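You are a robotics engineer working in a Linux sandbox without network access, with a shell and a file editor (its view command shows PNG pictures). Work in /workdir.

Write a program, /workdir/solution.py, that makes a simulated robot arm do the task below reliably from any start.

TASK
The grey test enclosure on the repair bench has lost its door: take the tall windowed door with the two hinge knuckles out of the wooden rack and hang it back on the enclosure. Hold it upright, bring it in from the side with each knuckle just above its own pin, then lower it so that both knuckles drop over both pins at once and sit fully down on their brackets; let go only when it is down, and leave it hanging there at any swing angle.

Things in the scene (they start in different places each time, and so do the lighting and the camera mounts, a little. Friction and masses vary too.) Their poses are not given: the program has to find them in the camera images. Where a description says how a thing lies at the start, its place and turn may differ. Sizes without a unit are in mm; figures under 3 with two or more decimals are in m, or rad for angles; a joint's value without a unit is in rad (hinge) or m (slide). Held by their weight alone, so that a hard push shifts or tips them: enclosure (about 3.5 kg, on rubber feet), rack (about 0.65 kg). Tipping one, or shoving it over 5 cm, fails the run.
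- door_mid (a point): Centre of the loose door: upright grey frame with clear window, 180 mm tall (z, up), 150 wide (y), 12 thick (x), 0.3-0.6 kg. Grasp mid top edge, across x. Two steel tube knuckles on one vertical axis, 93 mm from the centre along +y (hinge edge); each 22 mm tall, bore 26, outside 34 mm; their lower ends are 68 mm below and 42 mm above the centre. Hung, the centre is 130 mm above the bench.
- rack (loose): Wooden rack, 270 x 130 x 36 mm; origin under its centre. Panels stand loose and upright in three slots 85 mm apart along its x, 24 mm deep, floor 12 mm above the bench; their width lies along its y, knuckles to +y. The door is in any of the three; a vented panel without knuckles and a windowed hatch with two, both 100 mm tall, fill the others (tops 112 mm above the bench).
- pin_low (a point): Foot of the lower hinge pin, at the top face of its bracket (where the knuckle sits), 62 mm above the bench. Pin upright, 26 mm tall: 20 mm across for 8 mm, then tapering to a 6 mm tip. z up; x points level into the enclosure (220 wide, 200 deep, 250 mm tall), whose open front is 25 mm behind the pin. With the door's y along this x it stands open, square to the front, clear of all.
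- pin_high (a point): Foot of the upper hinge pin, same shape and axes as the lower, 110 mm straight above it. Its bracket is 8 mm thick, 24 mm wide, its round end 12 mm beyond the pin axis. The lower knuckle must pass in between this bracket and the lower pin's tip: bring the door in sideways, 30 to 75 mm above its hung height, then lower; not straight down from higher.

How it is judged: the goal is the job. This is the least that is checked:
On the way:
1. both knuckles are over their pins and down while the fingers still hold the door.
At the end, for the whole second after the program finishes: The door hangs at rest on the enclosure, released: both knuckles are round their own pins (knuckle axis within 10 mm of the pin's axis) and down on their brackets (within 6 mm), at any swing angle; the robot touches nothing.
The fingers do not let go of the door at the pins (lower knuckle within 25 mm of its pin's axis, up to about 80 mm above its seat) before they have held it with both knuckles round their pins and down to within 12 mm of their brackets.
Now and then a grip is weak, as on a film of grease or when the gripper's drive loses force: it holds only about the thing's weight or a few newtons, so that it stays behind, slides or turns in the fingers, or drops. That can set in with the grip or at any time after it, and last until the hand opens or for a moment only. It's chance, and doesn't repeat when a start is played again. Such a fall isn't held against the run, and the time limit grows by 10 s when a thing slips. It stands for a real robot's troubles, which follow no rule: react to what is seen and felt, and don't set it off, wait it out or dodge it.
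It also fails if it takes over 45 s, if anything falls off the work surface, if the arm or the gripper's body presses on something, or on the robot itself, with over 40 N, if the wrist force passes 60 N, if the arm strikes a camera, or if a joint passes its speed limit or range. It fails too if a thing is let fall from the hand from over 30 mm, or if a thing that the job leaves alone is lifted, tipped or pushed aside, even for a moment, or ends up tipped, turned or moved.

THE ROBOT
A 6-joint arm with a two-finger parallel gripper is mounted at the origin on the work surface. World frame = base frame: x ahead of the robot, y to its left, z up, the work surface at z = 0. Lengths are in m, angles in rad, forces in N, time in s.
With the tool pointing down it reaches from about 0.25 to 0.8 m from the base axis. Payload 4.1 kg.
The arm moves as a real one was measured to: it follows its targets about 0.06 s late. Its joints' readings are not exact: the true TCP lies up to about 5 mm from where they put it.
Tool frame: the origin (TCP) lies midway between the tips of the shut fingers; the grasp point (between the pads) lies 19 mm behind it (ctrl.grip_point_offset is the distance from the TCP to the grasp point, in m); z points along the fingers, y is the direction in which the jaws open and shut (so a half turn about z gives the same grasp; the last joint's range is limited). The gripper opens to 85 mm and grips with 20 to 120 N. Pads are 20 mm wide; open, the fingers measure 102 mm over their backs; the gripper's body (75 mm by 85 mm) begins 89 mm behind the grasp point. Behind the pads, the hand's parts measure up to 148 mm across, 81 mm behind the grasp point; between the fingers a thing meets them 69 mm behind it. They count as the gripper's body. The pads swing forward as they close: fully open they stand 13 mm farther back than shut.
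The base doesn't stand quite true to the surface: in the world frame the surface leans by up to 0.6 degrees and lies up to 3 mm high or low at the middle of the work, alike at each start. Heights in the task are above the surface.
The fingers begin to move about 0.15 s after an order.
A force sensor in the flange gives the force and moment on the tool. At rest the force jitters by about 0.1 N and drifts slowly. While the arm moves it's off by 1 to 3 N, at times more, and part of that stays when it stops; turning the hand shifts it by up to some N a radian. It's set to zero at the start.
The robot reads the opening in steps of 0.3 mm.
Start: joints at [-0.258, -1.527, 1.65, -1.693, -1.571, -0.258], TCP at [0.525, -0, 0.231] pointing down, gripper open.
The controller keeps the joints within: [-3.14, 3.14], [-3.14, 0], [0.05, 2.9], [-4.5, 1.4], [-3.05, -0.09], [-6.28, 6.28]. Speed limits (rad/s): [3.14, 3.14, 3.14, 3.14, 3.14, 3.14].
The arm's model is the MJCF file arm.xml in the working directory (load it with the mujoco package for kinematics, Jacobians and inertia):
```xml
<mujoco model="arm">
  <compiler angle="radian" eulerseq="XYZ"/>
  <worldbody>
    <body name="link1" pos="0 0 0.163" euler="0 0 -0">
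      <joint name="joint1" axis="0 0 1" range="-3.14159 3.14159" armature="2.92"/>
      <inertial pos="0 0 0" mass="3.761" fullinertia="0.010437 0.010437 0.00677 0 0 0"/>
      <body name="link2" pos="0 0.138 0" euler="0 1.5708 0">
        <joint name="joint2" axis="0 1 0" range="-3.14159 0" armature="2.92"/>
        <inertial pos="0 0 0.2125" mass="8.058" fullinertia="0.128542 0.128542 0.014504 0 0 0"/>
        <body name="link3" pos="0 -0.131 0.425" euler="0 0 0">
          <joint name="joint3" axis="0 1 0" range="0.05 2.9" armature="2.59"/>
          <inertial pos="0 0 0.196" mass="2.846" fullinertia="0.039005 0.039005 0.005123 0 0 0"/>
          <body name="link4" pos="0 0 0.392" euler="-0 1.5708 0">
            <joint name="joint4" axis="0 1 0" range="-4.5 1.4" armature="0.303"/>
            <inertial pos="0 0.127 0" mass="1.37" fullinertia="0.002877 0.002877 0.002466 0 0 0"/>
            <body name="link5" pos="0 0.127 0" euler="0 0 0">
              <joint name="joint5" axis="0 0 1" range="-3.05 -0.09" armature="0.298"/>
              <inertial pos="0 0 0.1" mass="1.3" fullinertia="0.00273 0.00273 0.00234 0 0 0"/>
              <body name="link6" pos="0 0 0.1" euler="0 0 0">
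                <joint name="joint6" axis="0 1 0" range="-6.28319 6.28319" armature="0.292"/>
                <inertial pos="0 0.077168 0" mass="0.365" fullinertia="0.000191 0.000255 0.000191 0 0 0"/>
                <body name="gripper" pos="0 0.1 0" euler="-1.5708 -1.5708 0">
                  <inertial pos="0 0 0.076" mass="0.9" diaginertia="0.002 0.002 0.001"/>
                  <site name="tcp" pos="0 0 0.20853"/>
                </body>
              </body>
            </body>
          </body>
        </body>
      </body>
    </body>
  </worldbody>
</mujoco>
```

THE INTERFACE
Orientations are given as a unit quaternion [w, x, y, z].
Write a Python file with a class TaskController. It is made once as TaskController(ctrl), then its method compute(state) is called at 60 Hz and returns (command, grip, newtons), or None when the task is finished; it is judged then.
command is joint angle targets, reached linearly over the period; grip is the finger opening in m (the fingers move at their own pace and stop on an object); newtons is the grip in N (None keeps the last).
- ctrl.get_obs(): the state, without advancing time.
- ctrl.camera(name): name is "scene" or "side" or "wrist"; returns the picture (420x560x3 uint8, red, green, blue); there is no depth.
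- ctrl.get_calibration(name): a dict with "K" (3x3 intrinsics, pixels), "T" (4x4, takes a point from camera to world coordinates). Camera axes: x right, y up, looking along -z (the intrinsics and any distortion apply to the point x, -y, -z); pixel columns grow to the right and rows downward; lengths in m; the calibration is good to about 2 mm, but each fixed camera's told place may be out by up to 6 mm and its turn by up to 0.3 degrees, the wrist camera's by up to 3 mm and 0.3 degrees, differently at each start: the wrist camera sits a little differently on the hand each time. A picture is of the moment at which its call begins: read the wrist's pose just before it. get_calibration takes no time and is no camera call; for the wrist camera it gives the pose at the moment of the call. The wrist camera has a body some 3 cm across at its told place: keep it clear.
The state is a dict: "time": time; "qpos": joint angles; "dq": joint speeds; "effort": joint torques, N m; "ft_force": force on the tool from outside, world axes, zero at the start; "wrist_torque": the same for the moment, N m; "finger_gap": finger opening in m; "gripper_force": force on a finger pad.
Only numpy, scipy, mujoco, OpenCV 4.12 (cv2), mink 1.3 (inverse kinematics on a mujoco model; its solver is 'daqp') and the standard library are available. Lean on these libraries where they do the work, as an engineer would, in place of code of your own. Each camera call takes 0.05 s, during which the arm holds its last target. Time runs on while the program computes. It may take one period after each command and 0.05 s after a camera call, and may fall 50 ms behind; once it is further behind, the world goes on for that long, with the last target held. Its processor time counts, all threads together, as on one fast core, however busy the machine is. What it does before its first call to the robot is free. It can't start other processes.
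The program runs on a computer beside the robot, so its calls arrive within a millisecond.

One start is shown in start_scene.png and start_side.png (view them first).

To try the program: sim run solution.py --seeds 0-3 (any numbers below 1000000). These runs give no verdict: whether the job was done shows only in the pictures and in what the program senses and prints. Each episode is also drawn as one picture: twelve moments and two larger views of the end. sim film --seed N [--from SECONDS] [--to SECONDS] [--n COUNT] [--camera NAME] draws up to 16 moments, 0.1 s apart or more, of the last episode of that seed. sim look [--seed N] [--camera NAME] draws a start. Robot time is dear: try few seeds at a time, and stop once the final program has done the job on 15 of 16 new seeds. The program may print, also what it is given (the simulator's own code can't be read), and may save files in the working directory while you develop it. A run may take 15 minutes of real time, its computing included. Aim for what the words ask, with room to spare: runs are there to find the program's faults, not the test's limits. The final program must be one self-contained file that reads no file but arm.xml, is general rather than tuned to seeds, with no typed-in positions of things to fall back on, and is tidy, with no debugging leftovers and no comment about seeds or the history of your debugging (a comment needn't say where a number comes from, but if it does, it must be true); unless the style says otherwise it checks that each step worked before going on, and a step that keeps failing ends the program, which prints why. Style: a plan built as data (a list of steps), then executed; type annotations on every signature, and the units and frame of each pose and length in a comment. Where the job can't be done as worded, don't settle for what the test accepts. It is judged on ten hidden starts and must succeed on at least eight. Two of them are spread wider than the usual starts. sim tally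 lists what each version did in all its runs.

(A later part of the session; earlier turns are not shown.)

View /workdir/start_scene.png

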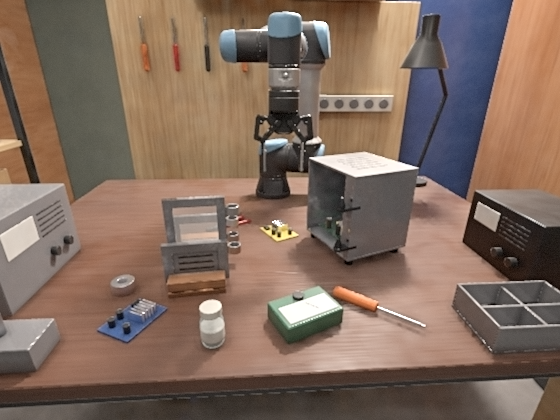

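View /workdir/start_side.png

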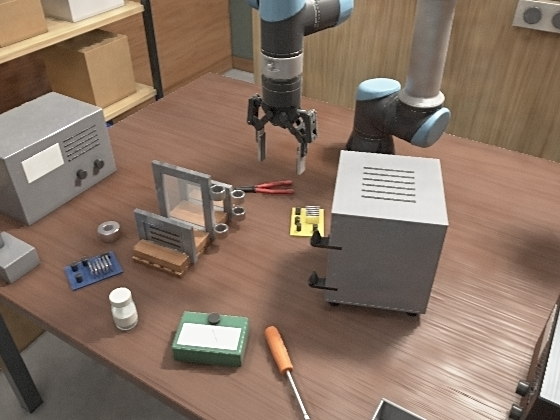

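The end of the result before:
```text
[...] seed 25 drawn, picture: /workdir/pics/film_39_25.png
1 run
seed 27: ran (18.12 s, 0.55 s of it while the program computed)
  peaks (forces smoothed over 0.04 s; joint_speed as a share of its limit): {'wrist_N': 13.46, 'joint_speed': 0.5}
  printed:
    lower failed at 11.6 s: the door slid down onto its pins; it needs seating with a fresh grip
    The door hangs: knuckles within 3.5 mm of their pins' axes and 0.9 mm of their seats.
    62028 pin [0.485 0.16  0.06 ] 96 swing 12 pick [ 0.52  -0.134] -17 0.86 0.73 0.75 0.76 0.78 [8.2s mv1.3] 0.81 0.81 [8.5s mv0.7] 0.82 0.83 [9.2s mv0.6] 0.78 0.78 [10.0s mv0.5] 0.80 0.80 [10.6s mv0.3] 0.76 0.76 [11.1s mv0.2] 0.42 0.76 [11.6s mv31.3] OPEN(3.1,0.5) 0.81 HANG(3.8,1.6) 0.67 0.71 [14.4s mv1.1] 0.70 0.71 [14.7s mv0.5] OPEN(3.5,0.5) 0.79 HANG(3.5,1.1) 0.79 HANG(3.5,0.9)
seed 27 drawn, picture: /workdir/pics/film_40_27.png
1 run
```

```bash
cd /workdir; sim run solution.py --seeds 100-107 | grep -v printed
```

```text
seed 100: ran (16.79 s, 0.59 s of it while the program computed)
  peaks (forces smoothed over 0.04 s; joint_speed as a share of its limit): {'wrist_N': 7.5, 'joint_speed': 0.47}
    The door hangs: knuckles within 3.3 mm of their pins' axes and 1.5 mm of their seats.
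seed 101: ran (15.87 s, 0.7 s of it while the program computed)
  peaks (forces smoothed over 0.04 s; joint_speed as a share of its limit): {'wrist_N': 8.01, 'joint_speed': 0.6}
    The door hangs: knuckles within 4.9 mm of their pins' axes and 1.2 mm of their seats.
seed 102: ran (15.99 s, 0.69 s of it while the program computed)
  peaks (forces smoothed over 0.04 s; joint_speed as a share of its limit): {'wrist_N': 5.69, 'joint_speed': 0.51}
    The door hangs: knuckles within 3.1 mm of their pins' axes and 2.0 mm of their seats.
seed 103: ran (16.44 s, 0.61 s of it while the program computed)
  peaks (forces smoothed over 0.04 s; joint_speed as a share of its limit): {'wrist_N': 5.82, 'joint_speed': 0.6}
    The door hangs: knuckles within 3.6 mm of their pins' axes and 0.2 mm of their seats.
seed 104: ran (14.87 s, 0.55 s of it while the program computed)
  peaks (forces smoothed over 0.04 s; joint_speed as a share of its limit): {'wrist_N': 6.32, 'joint_speed': 0.6}
    The door hangs: knuckles within 3.6 mm of their pins' axes and 2.1 mm of their seats.
seed 105: ran (16.34 s, 0.62 s of it while the program computed)
  peaks (forces smoothed over 0.04 s; joint_speed as a share of its limit): {'wrist_N': 7.66, 'joint_speed': 0.46}
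    The door hangs: knuckles within 3.7 mm of their pins' axes and 2.1 mm of their seats.
seed 106: ran (15.5 s, 0.65 s of it while the program computed)
  peaks (forces smoothed over 0.04 s; joint_speed as a share of its limit): {'wrist_N': 7.54, 'joint_speed': 0.59}
    The door hangs: knuckles within 3.3 mm of their pins' axes and 0.2 mm of their seats.
seed 107: ran (24.43 s, 1.22 s of it while the program computed)
  peaks (forces smoothed over 0.04 s; joint_speed as a share of its limit): {'wrist_N': 11.73, 'joint_speed': 0.55}
    lift_clear failed at 11.2 s: the door slipped in the fingers and is back in its slot
    The door hangs: knuckles within 3.4 mm of their pins' axes and 0.6 mm of their seats.
seed 100 drawn, picture: /workdir/pics/film_48_100.png
seed 101 drawn, picture: /workdir/pics/film_48_101.png
seed 102 drawn, picture: /workdir/pics/film_48_102.png
seed 103 drawn, picture: /workdir/pics/film_48_103.png
seed 104 drawn, picture: /workdir/pics/film_48_104.png
seed 105 drawn, picture: /workdir/pics/film_48_105.png
seed 106 drawn, picture: /workdir/pics/film_48_106.png
seed 107 drawn, picture: /workdir/pics/film_48_107.png
8 run
```

```bash
cd /workdir; sim film --seed 107 --from 8 --to 11.8 --n 16 --camera wrist; sim run solution.py --seeds 108-115 | grep -v printed
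```

```text
picture: /workdir/pics/part_1_107.png
seed 108: ran (16.44 s, 0.72 s of it while the program computed)
  peaks (forces smoothed over 0.04 s; joint_speed as a share of its limit): {'wrist_N': 7.34, 'joint_speed': 0.56}
    The door hangs: knuckles within 3.4 mm of their pins' axes and 1.4 mm of their seats.
seed 109: ran (15.71 s, 0.59 s of it while the program computed)
  peaks (forces smoothed over 0.04 s; joint_speed as a share of its limit): {'wrist_N': 7.4, 'joint_speed': 0.54}
    The door hangs: knuckles within 3.5 mm of their pins' axes and 2.2 mm of their seats.
seed 110: ran (17.22 s, 0.67 s of it while the program computed)
  peaks (forces smoothed over 0.04 s; joint_speed as a share of its limit): {'wrist_N': 7.75, 'joint_speed': 0.53}
    The door hangs: knuckles within 3.8 mm of their pins' axes and 1.0 mm of their seats.
seed 111: ran (16.39 s, 0.66 s of it while the program computed)
  peaks (forces smoothed over 0.04 s; joint_speed as a share of its limit): {'wrist_N': 6.08, 'joint_speed': 0.57}
    The door hangs: knuckles within 3.7 mm of their pins' axes and 1.5 mm of their seats.
seed 112: ran (16.87 s, 0.59 s of it while the program computed)
  peaks (forces smoothed over 0.04 s; joint_speed as a share of its limit): {'wrist_N': 6.88, 'joint_speed': 0.41}
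    The door hangs: knuckles within 3.6 mm of their pins' axes and 1.8 mm of their seats.
seed 113: ran (15.18 s, 0.57 s of it while the program computed)
  peaks (forces smoothed over 0.04 s; joint_speed as a share of its limit): {'wrist_N': 6.89, 'joint_speed': 0.61}
    The door hangs: knuckles within 3.7 mm of their pins' axes and 1.6 mm of their seats.
seed 114: ran (21.55 s, 0.92 s of it while the program computed)
  peaks (forces smoothed over 0.04 s; joint_speed as a share of its limit): {'wrist_N': 11.03, 'joint_speed': 0.59}
    test_lift failed at 8.3 s: the door slipped in the fingers and is back in its slot
    The door hangs: knuckles within 3.7 mm of their pins' axes and 0.7 mm of their seats.
seed 115: ran (17.32 s, 0.6 s of it while the program computed)
  peaks (forces smoothed over 0.04 s; joint_speed as a share of its limit): {'wrist_N': 7.16, 'joint_speed': 0.47}
    The door hangs: knuckles within 3.5 mm of their pins' axes and 1.4 mm of their seats.
seed 108 drawn, picture: /workdir/pics/film_56_108.png
seed 109 drawn, picture: /workdir/pics/film_56_109.png
seed 110 drawn, picture: /workdir/pics/film_56_110.png
seed 111 drawn, picture: /workdir/pics/film_56_111.png
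seed 112 drawn, picture: /workdir/pics/film_56_112.png
seed 113 drawn, picture: /workdir/pics/film_56_113.png
seed 114 drawn, picture: /workdir/pics/film_56_114.png
seed 115 drawn, picture: /workdir/pics/film_56_115.png
8 run
```

```bash
cd /workdir; python -c "
import cv2,numpy as np,glob
I=[cv2.imread(glob.glob(f'pics/film_*_{s}.png')[0])[675:,600:][100:420,100:600] for s in range(100,116)]
cv2.imwrite('m.png',np.vstack([np.hstack(I[i:i+4]) for i in range(0,16,4)]))"; sim film --seed 114 --from 7.2 --to 8.7 --n 16 --camera wrist; sim tally
```

View /workdir/m.png

View /workdir/pics/part_1_107.png

```text
picture: /workdir/pics/part_2_114.png
versions 1-7: 29 runs
version 8, fault.py: 1 runs, on seeds 22; peak wrist force 76 N, highest fall 0 mm, largest shift of a thing to be left alone 7 mm
version 9, fault.py: 1 runs, on seeds 23; peak wrist force 8 N, highest fall 100 mm, largest shift of a thing to be left alone 41 mm
version 10, fault.py: 1 runs, on seeds 22; peak wrist force 8 N, highest fall 23 mm, largest shift of a thing to be left alone 0 mm
version 11, fault.py: 1 runs, on seeds 21; peak wrist force 11 N, highest fall 0 mm, largest shift of a thing to be left alone 0 mm
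version 12, fault.py: 1 runs, on seeds 23; peak wrist force 11 N, highest fall 0 mm, largest shift of a thing to be left alone 0 mm
version 13, fault.py: 1 runs, on seeds 24; peak wrist force 34 N, highest fall 22 mm, largest shift of a thing to be left alone 0 mm
version 14, fault.py: 1 runs, on seeds 25; peak wrist force 8 N, highest fall 1 mm, largest shift of a thing to be left alone 0 mm
version 15, fault.py: 1 runs, on seeds 26; peak wrist force 10 N, highest fall 0 mm, largest shift of a thing to be left alone 0 mm
version 16, fault.py: 1 runs, on seeds 25; peak wrist force 35 N, highest fall 0 mm, largest shift of a thing to be left alone 15 mm
version 17, fault.py: 1 runs, on seeds 25; peak wrist force 12 N, highest fall 0 mm, largest shift of a thing to be left alone 0 mm
version 18, fault.py: 1 runs, on seeds 27; peak wrist force 14 N, highest fall 22 mm, largest shift of a thing to be left alone 0 mm
version 19, solution.py as it stands: 16 runs, on seeds 100-115; peak wrist force 12 N, highest fall 1 mm, largest shift of a thing to be left alone 0 mm
```

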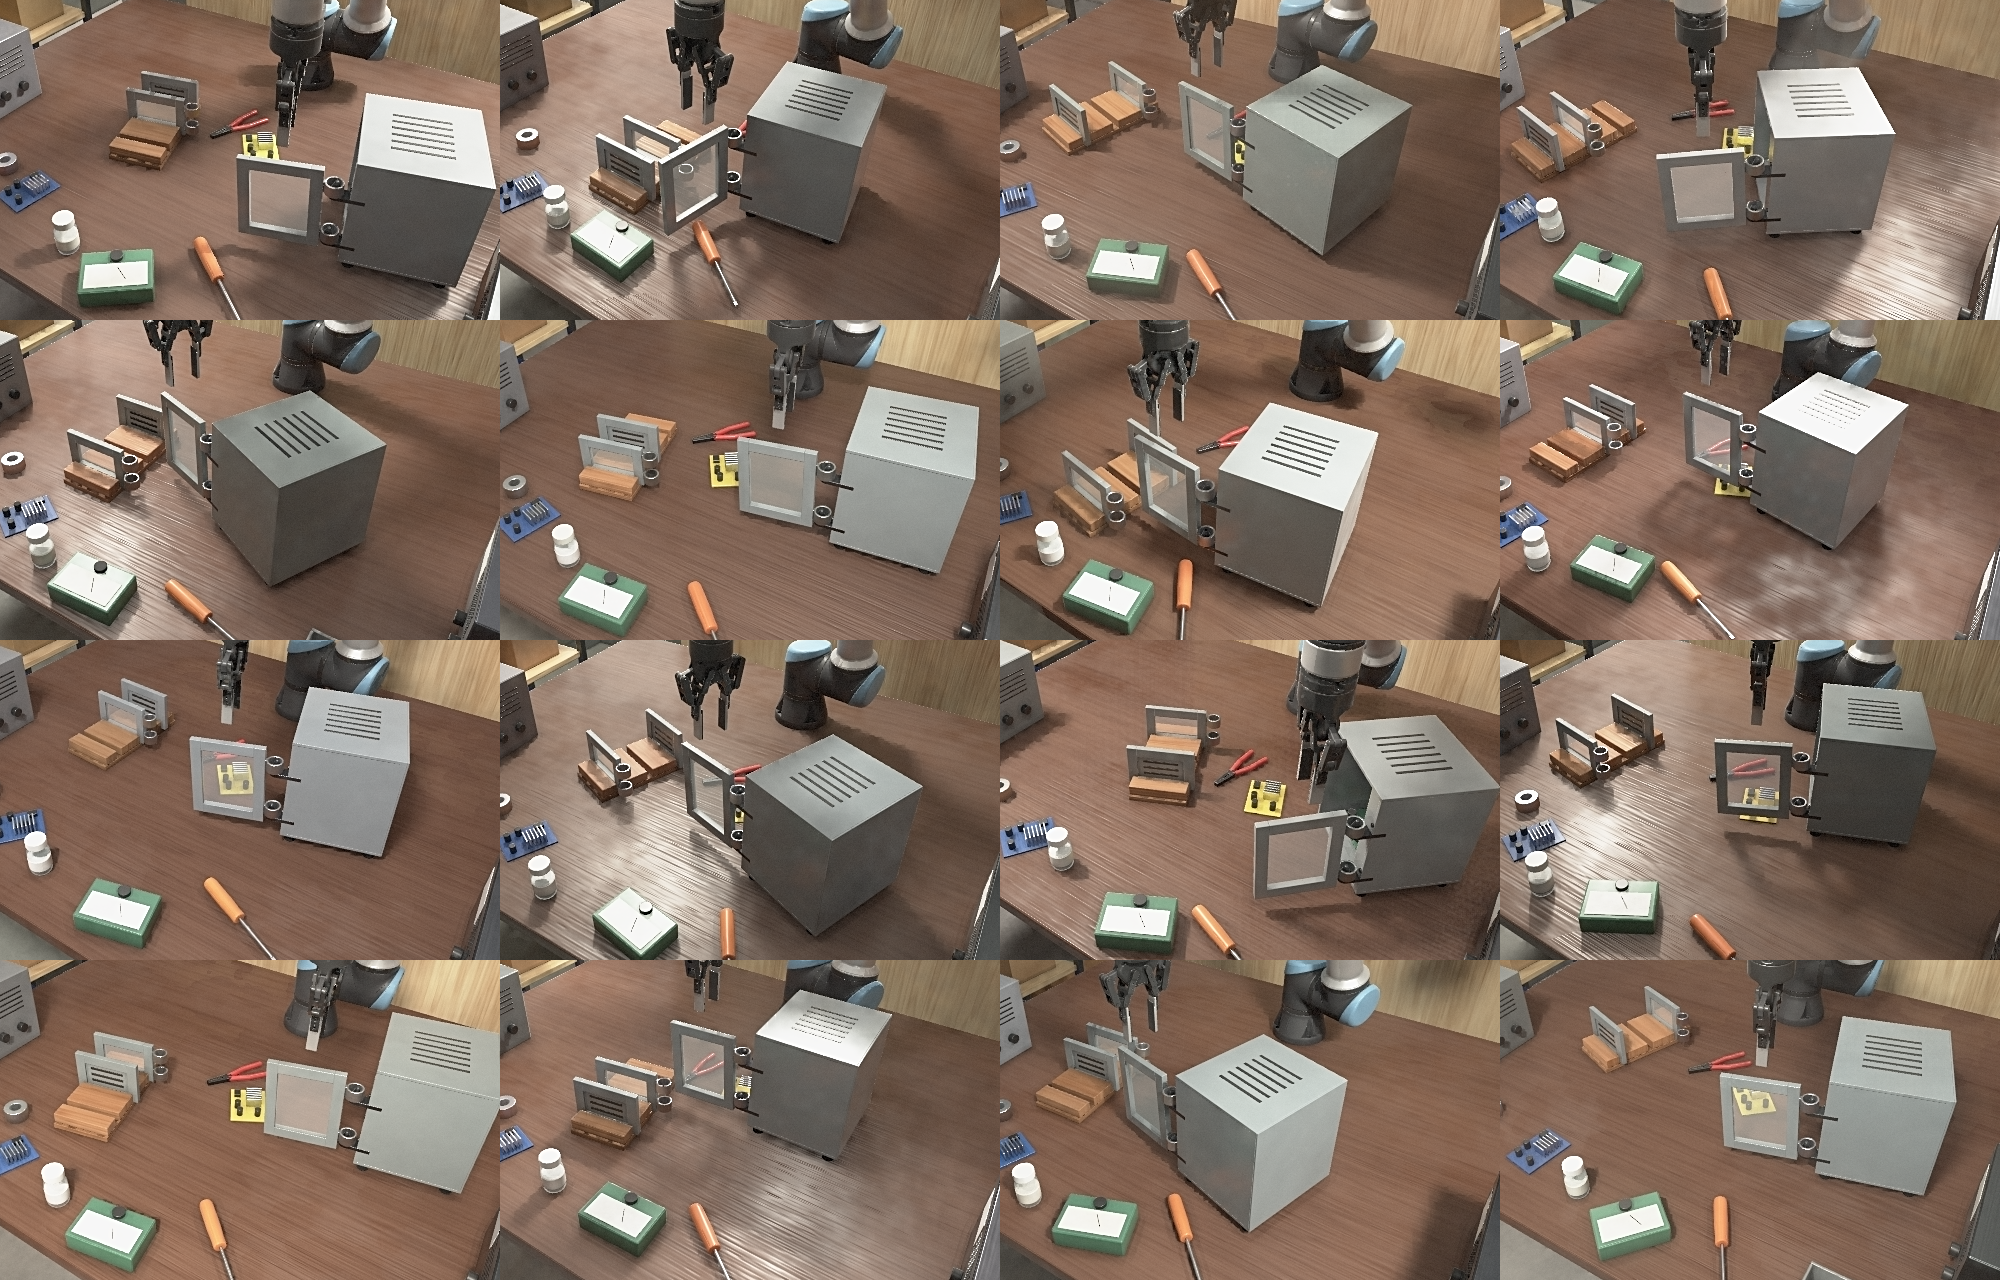

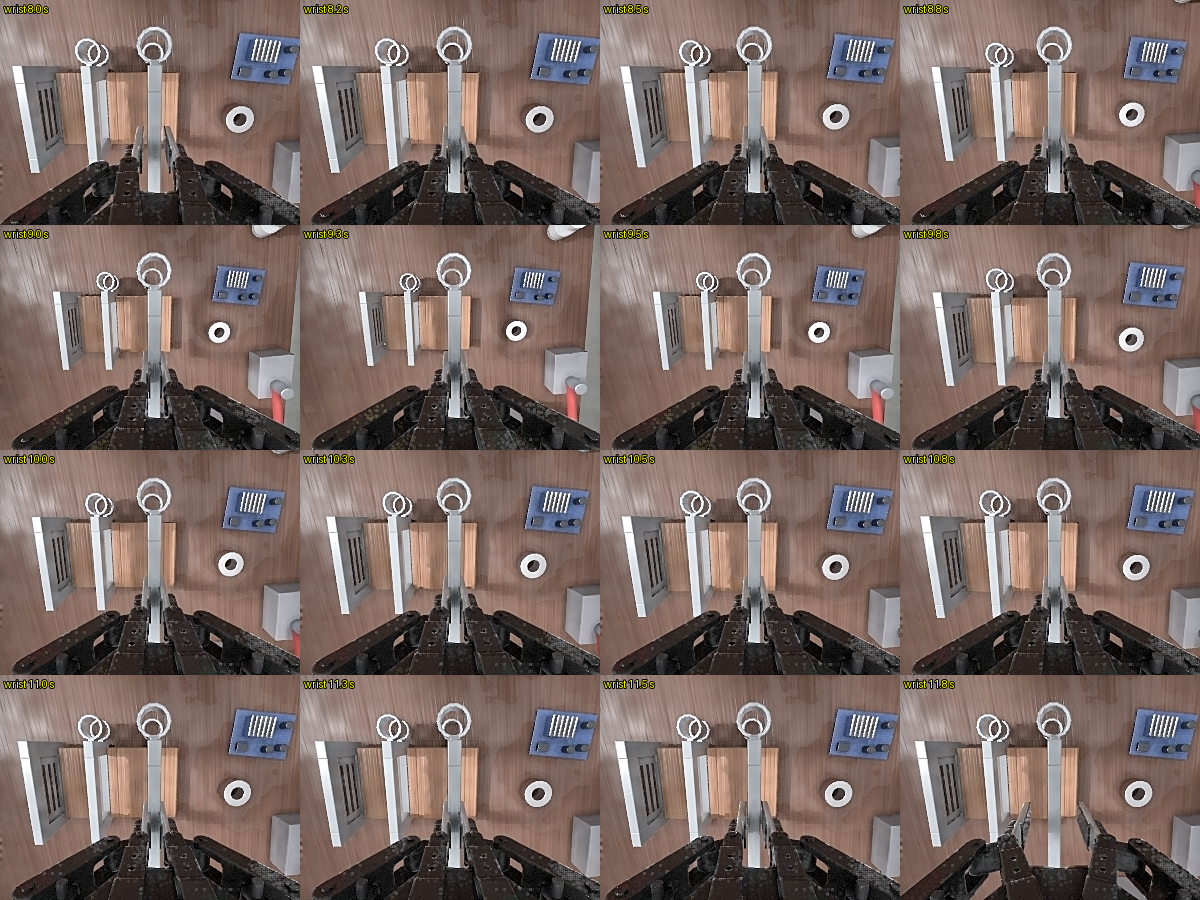

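View /workdir/pics/part_2_114.png

```bash
cd /workdir; grep -nE "lambda|seed|pickle|open\(|print\(" solution.py; python - <<'E'
import ast
t=ast.parse(open('solution.py').read())
print([n.name for n in ast.walk(t) if isinstance(n,ast.FunctionDef) and (n.returns is None or any(a.annotation is None and a.arg!='self' for a in n.args.args))])
E
wc -l solution.py
```

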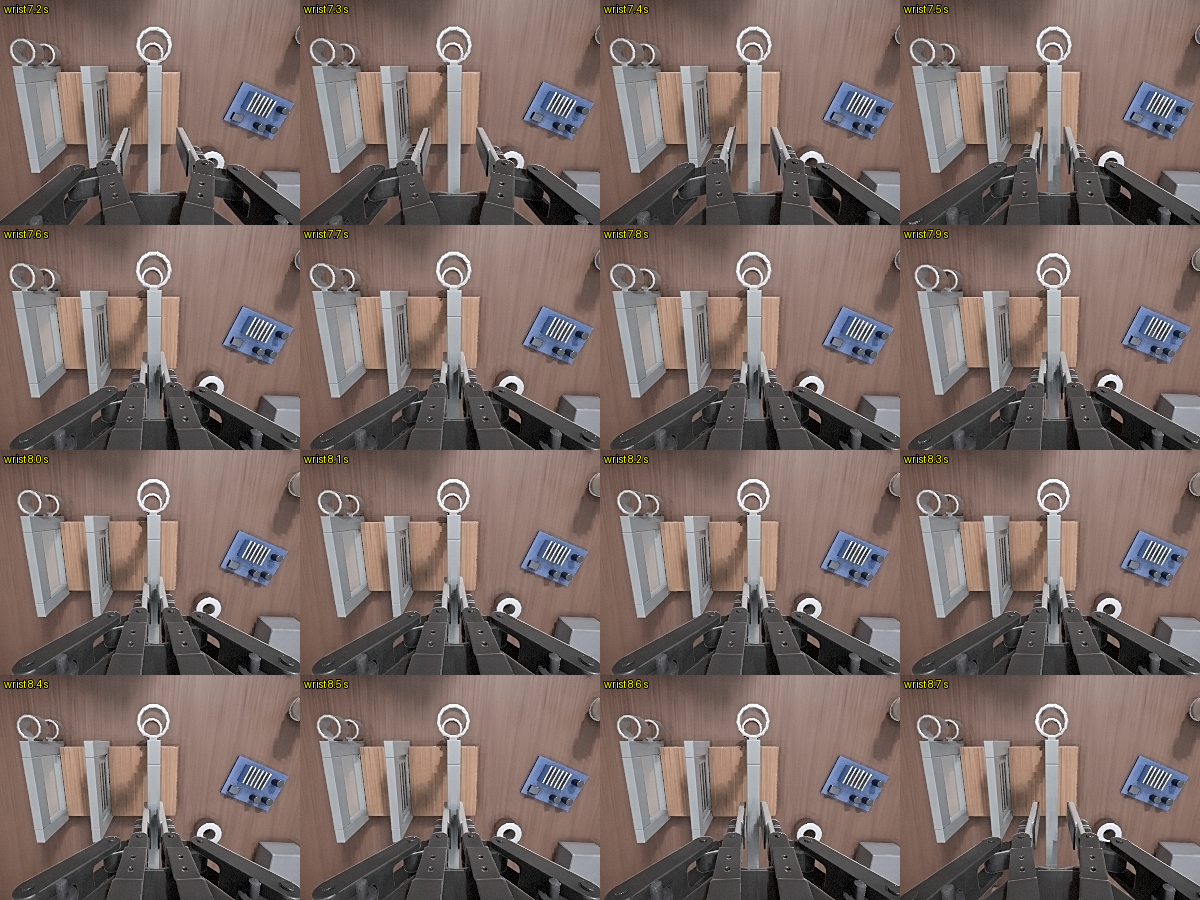

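```text
763:                print(f"{name} failed at {self.robot.state['time']:.1f} s: {failure}")
766:                    print(f"Giving up: {name} keeps failing.")
770:        print(f"The door hangs: knuckles within {aside * 1e3:.1f} mm of their pins' axes "
[]
780 solution.py
```

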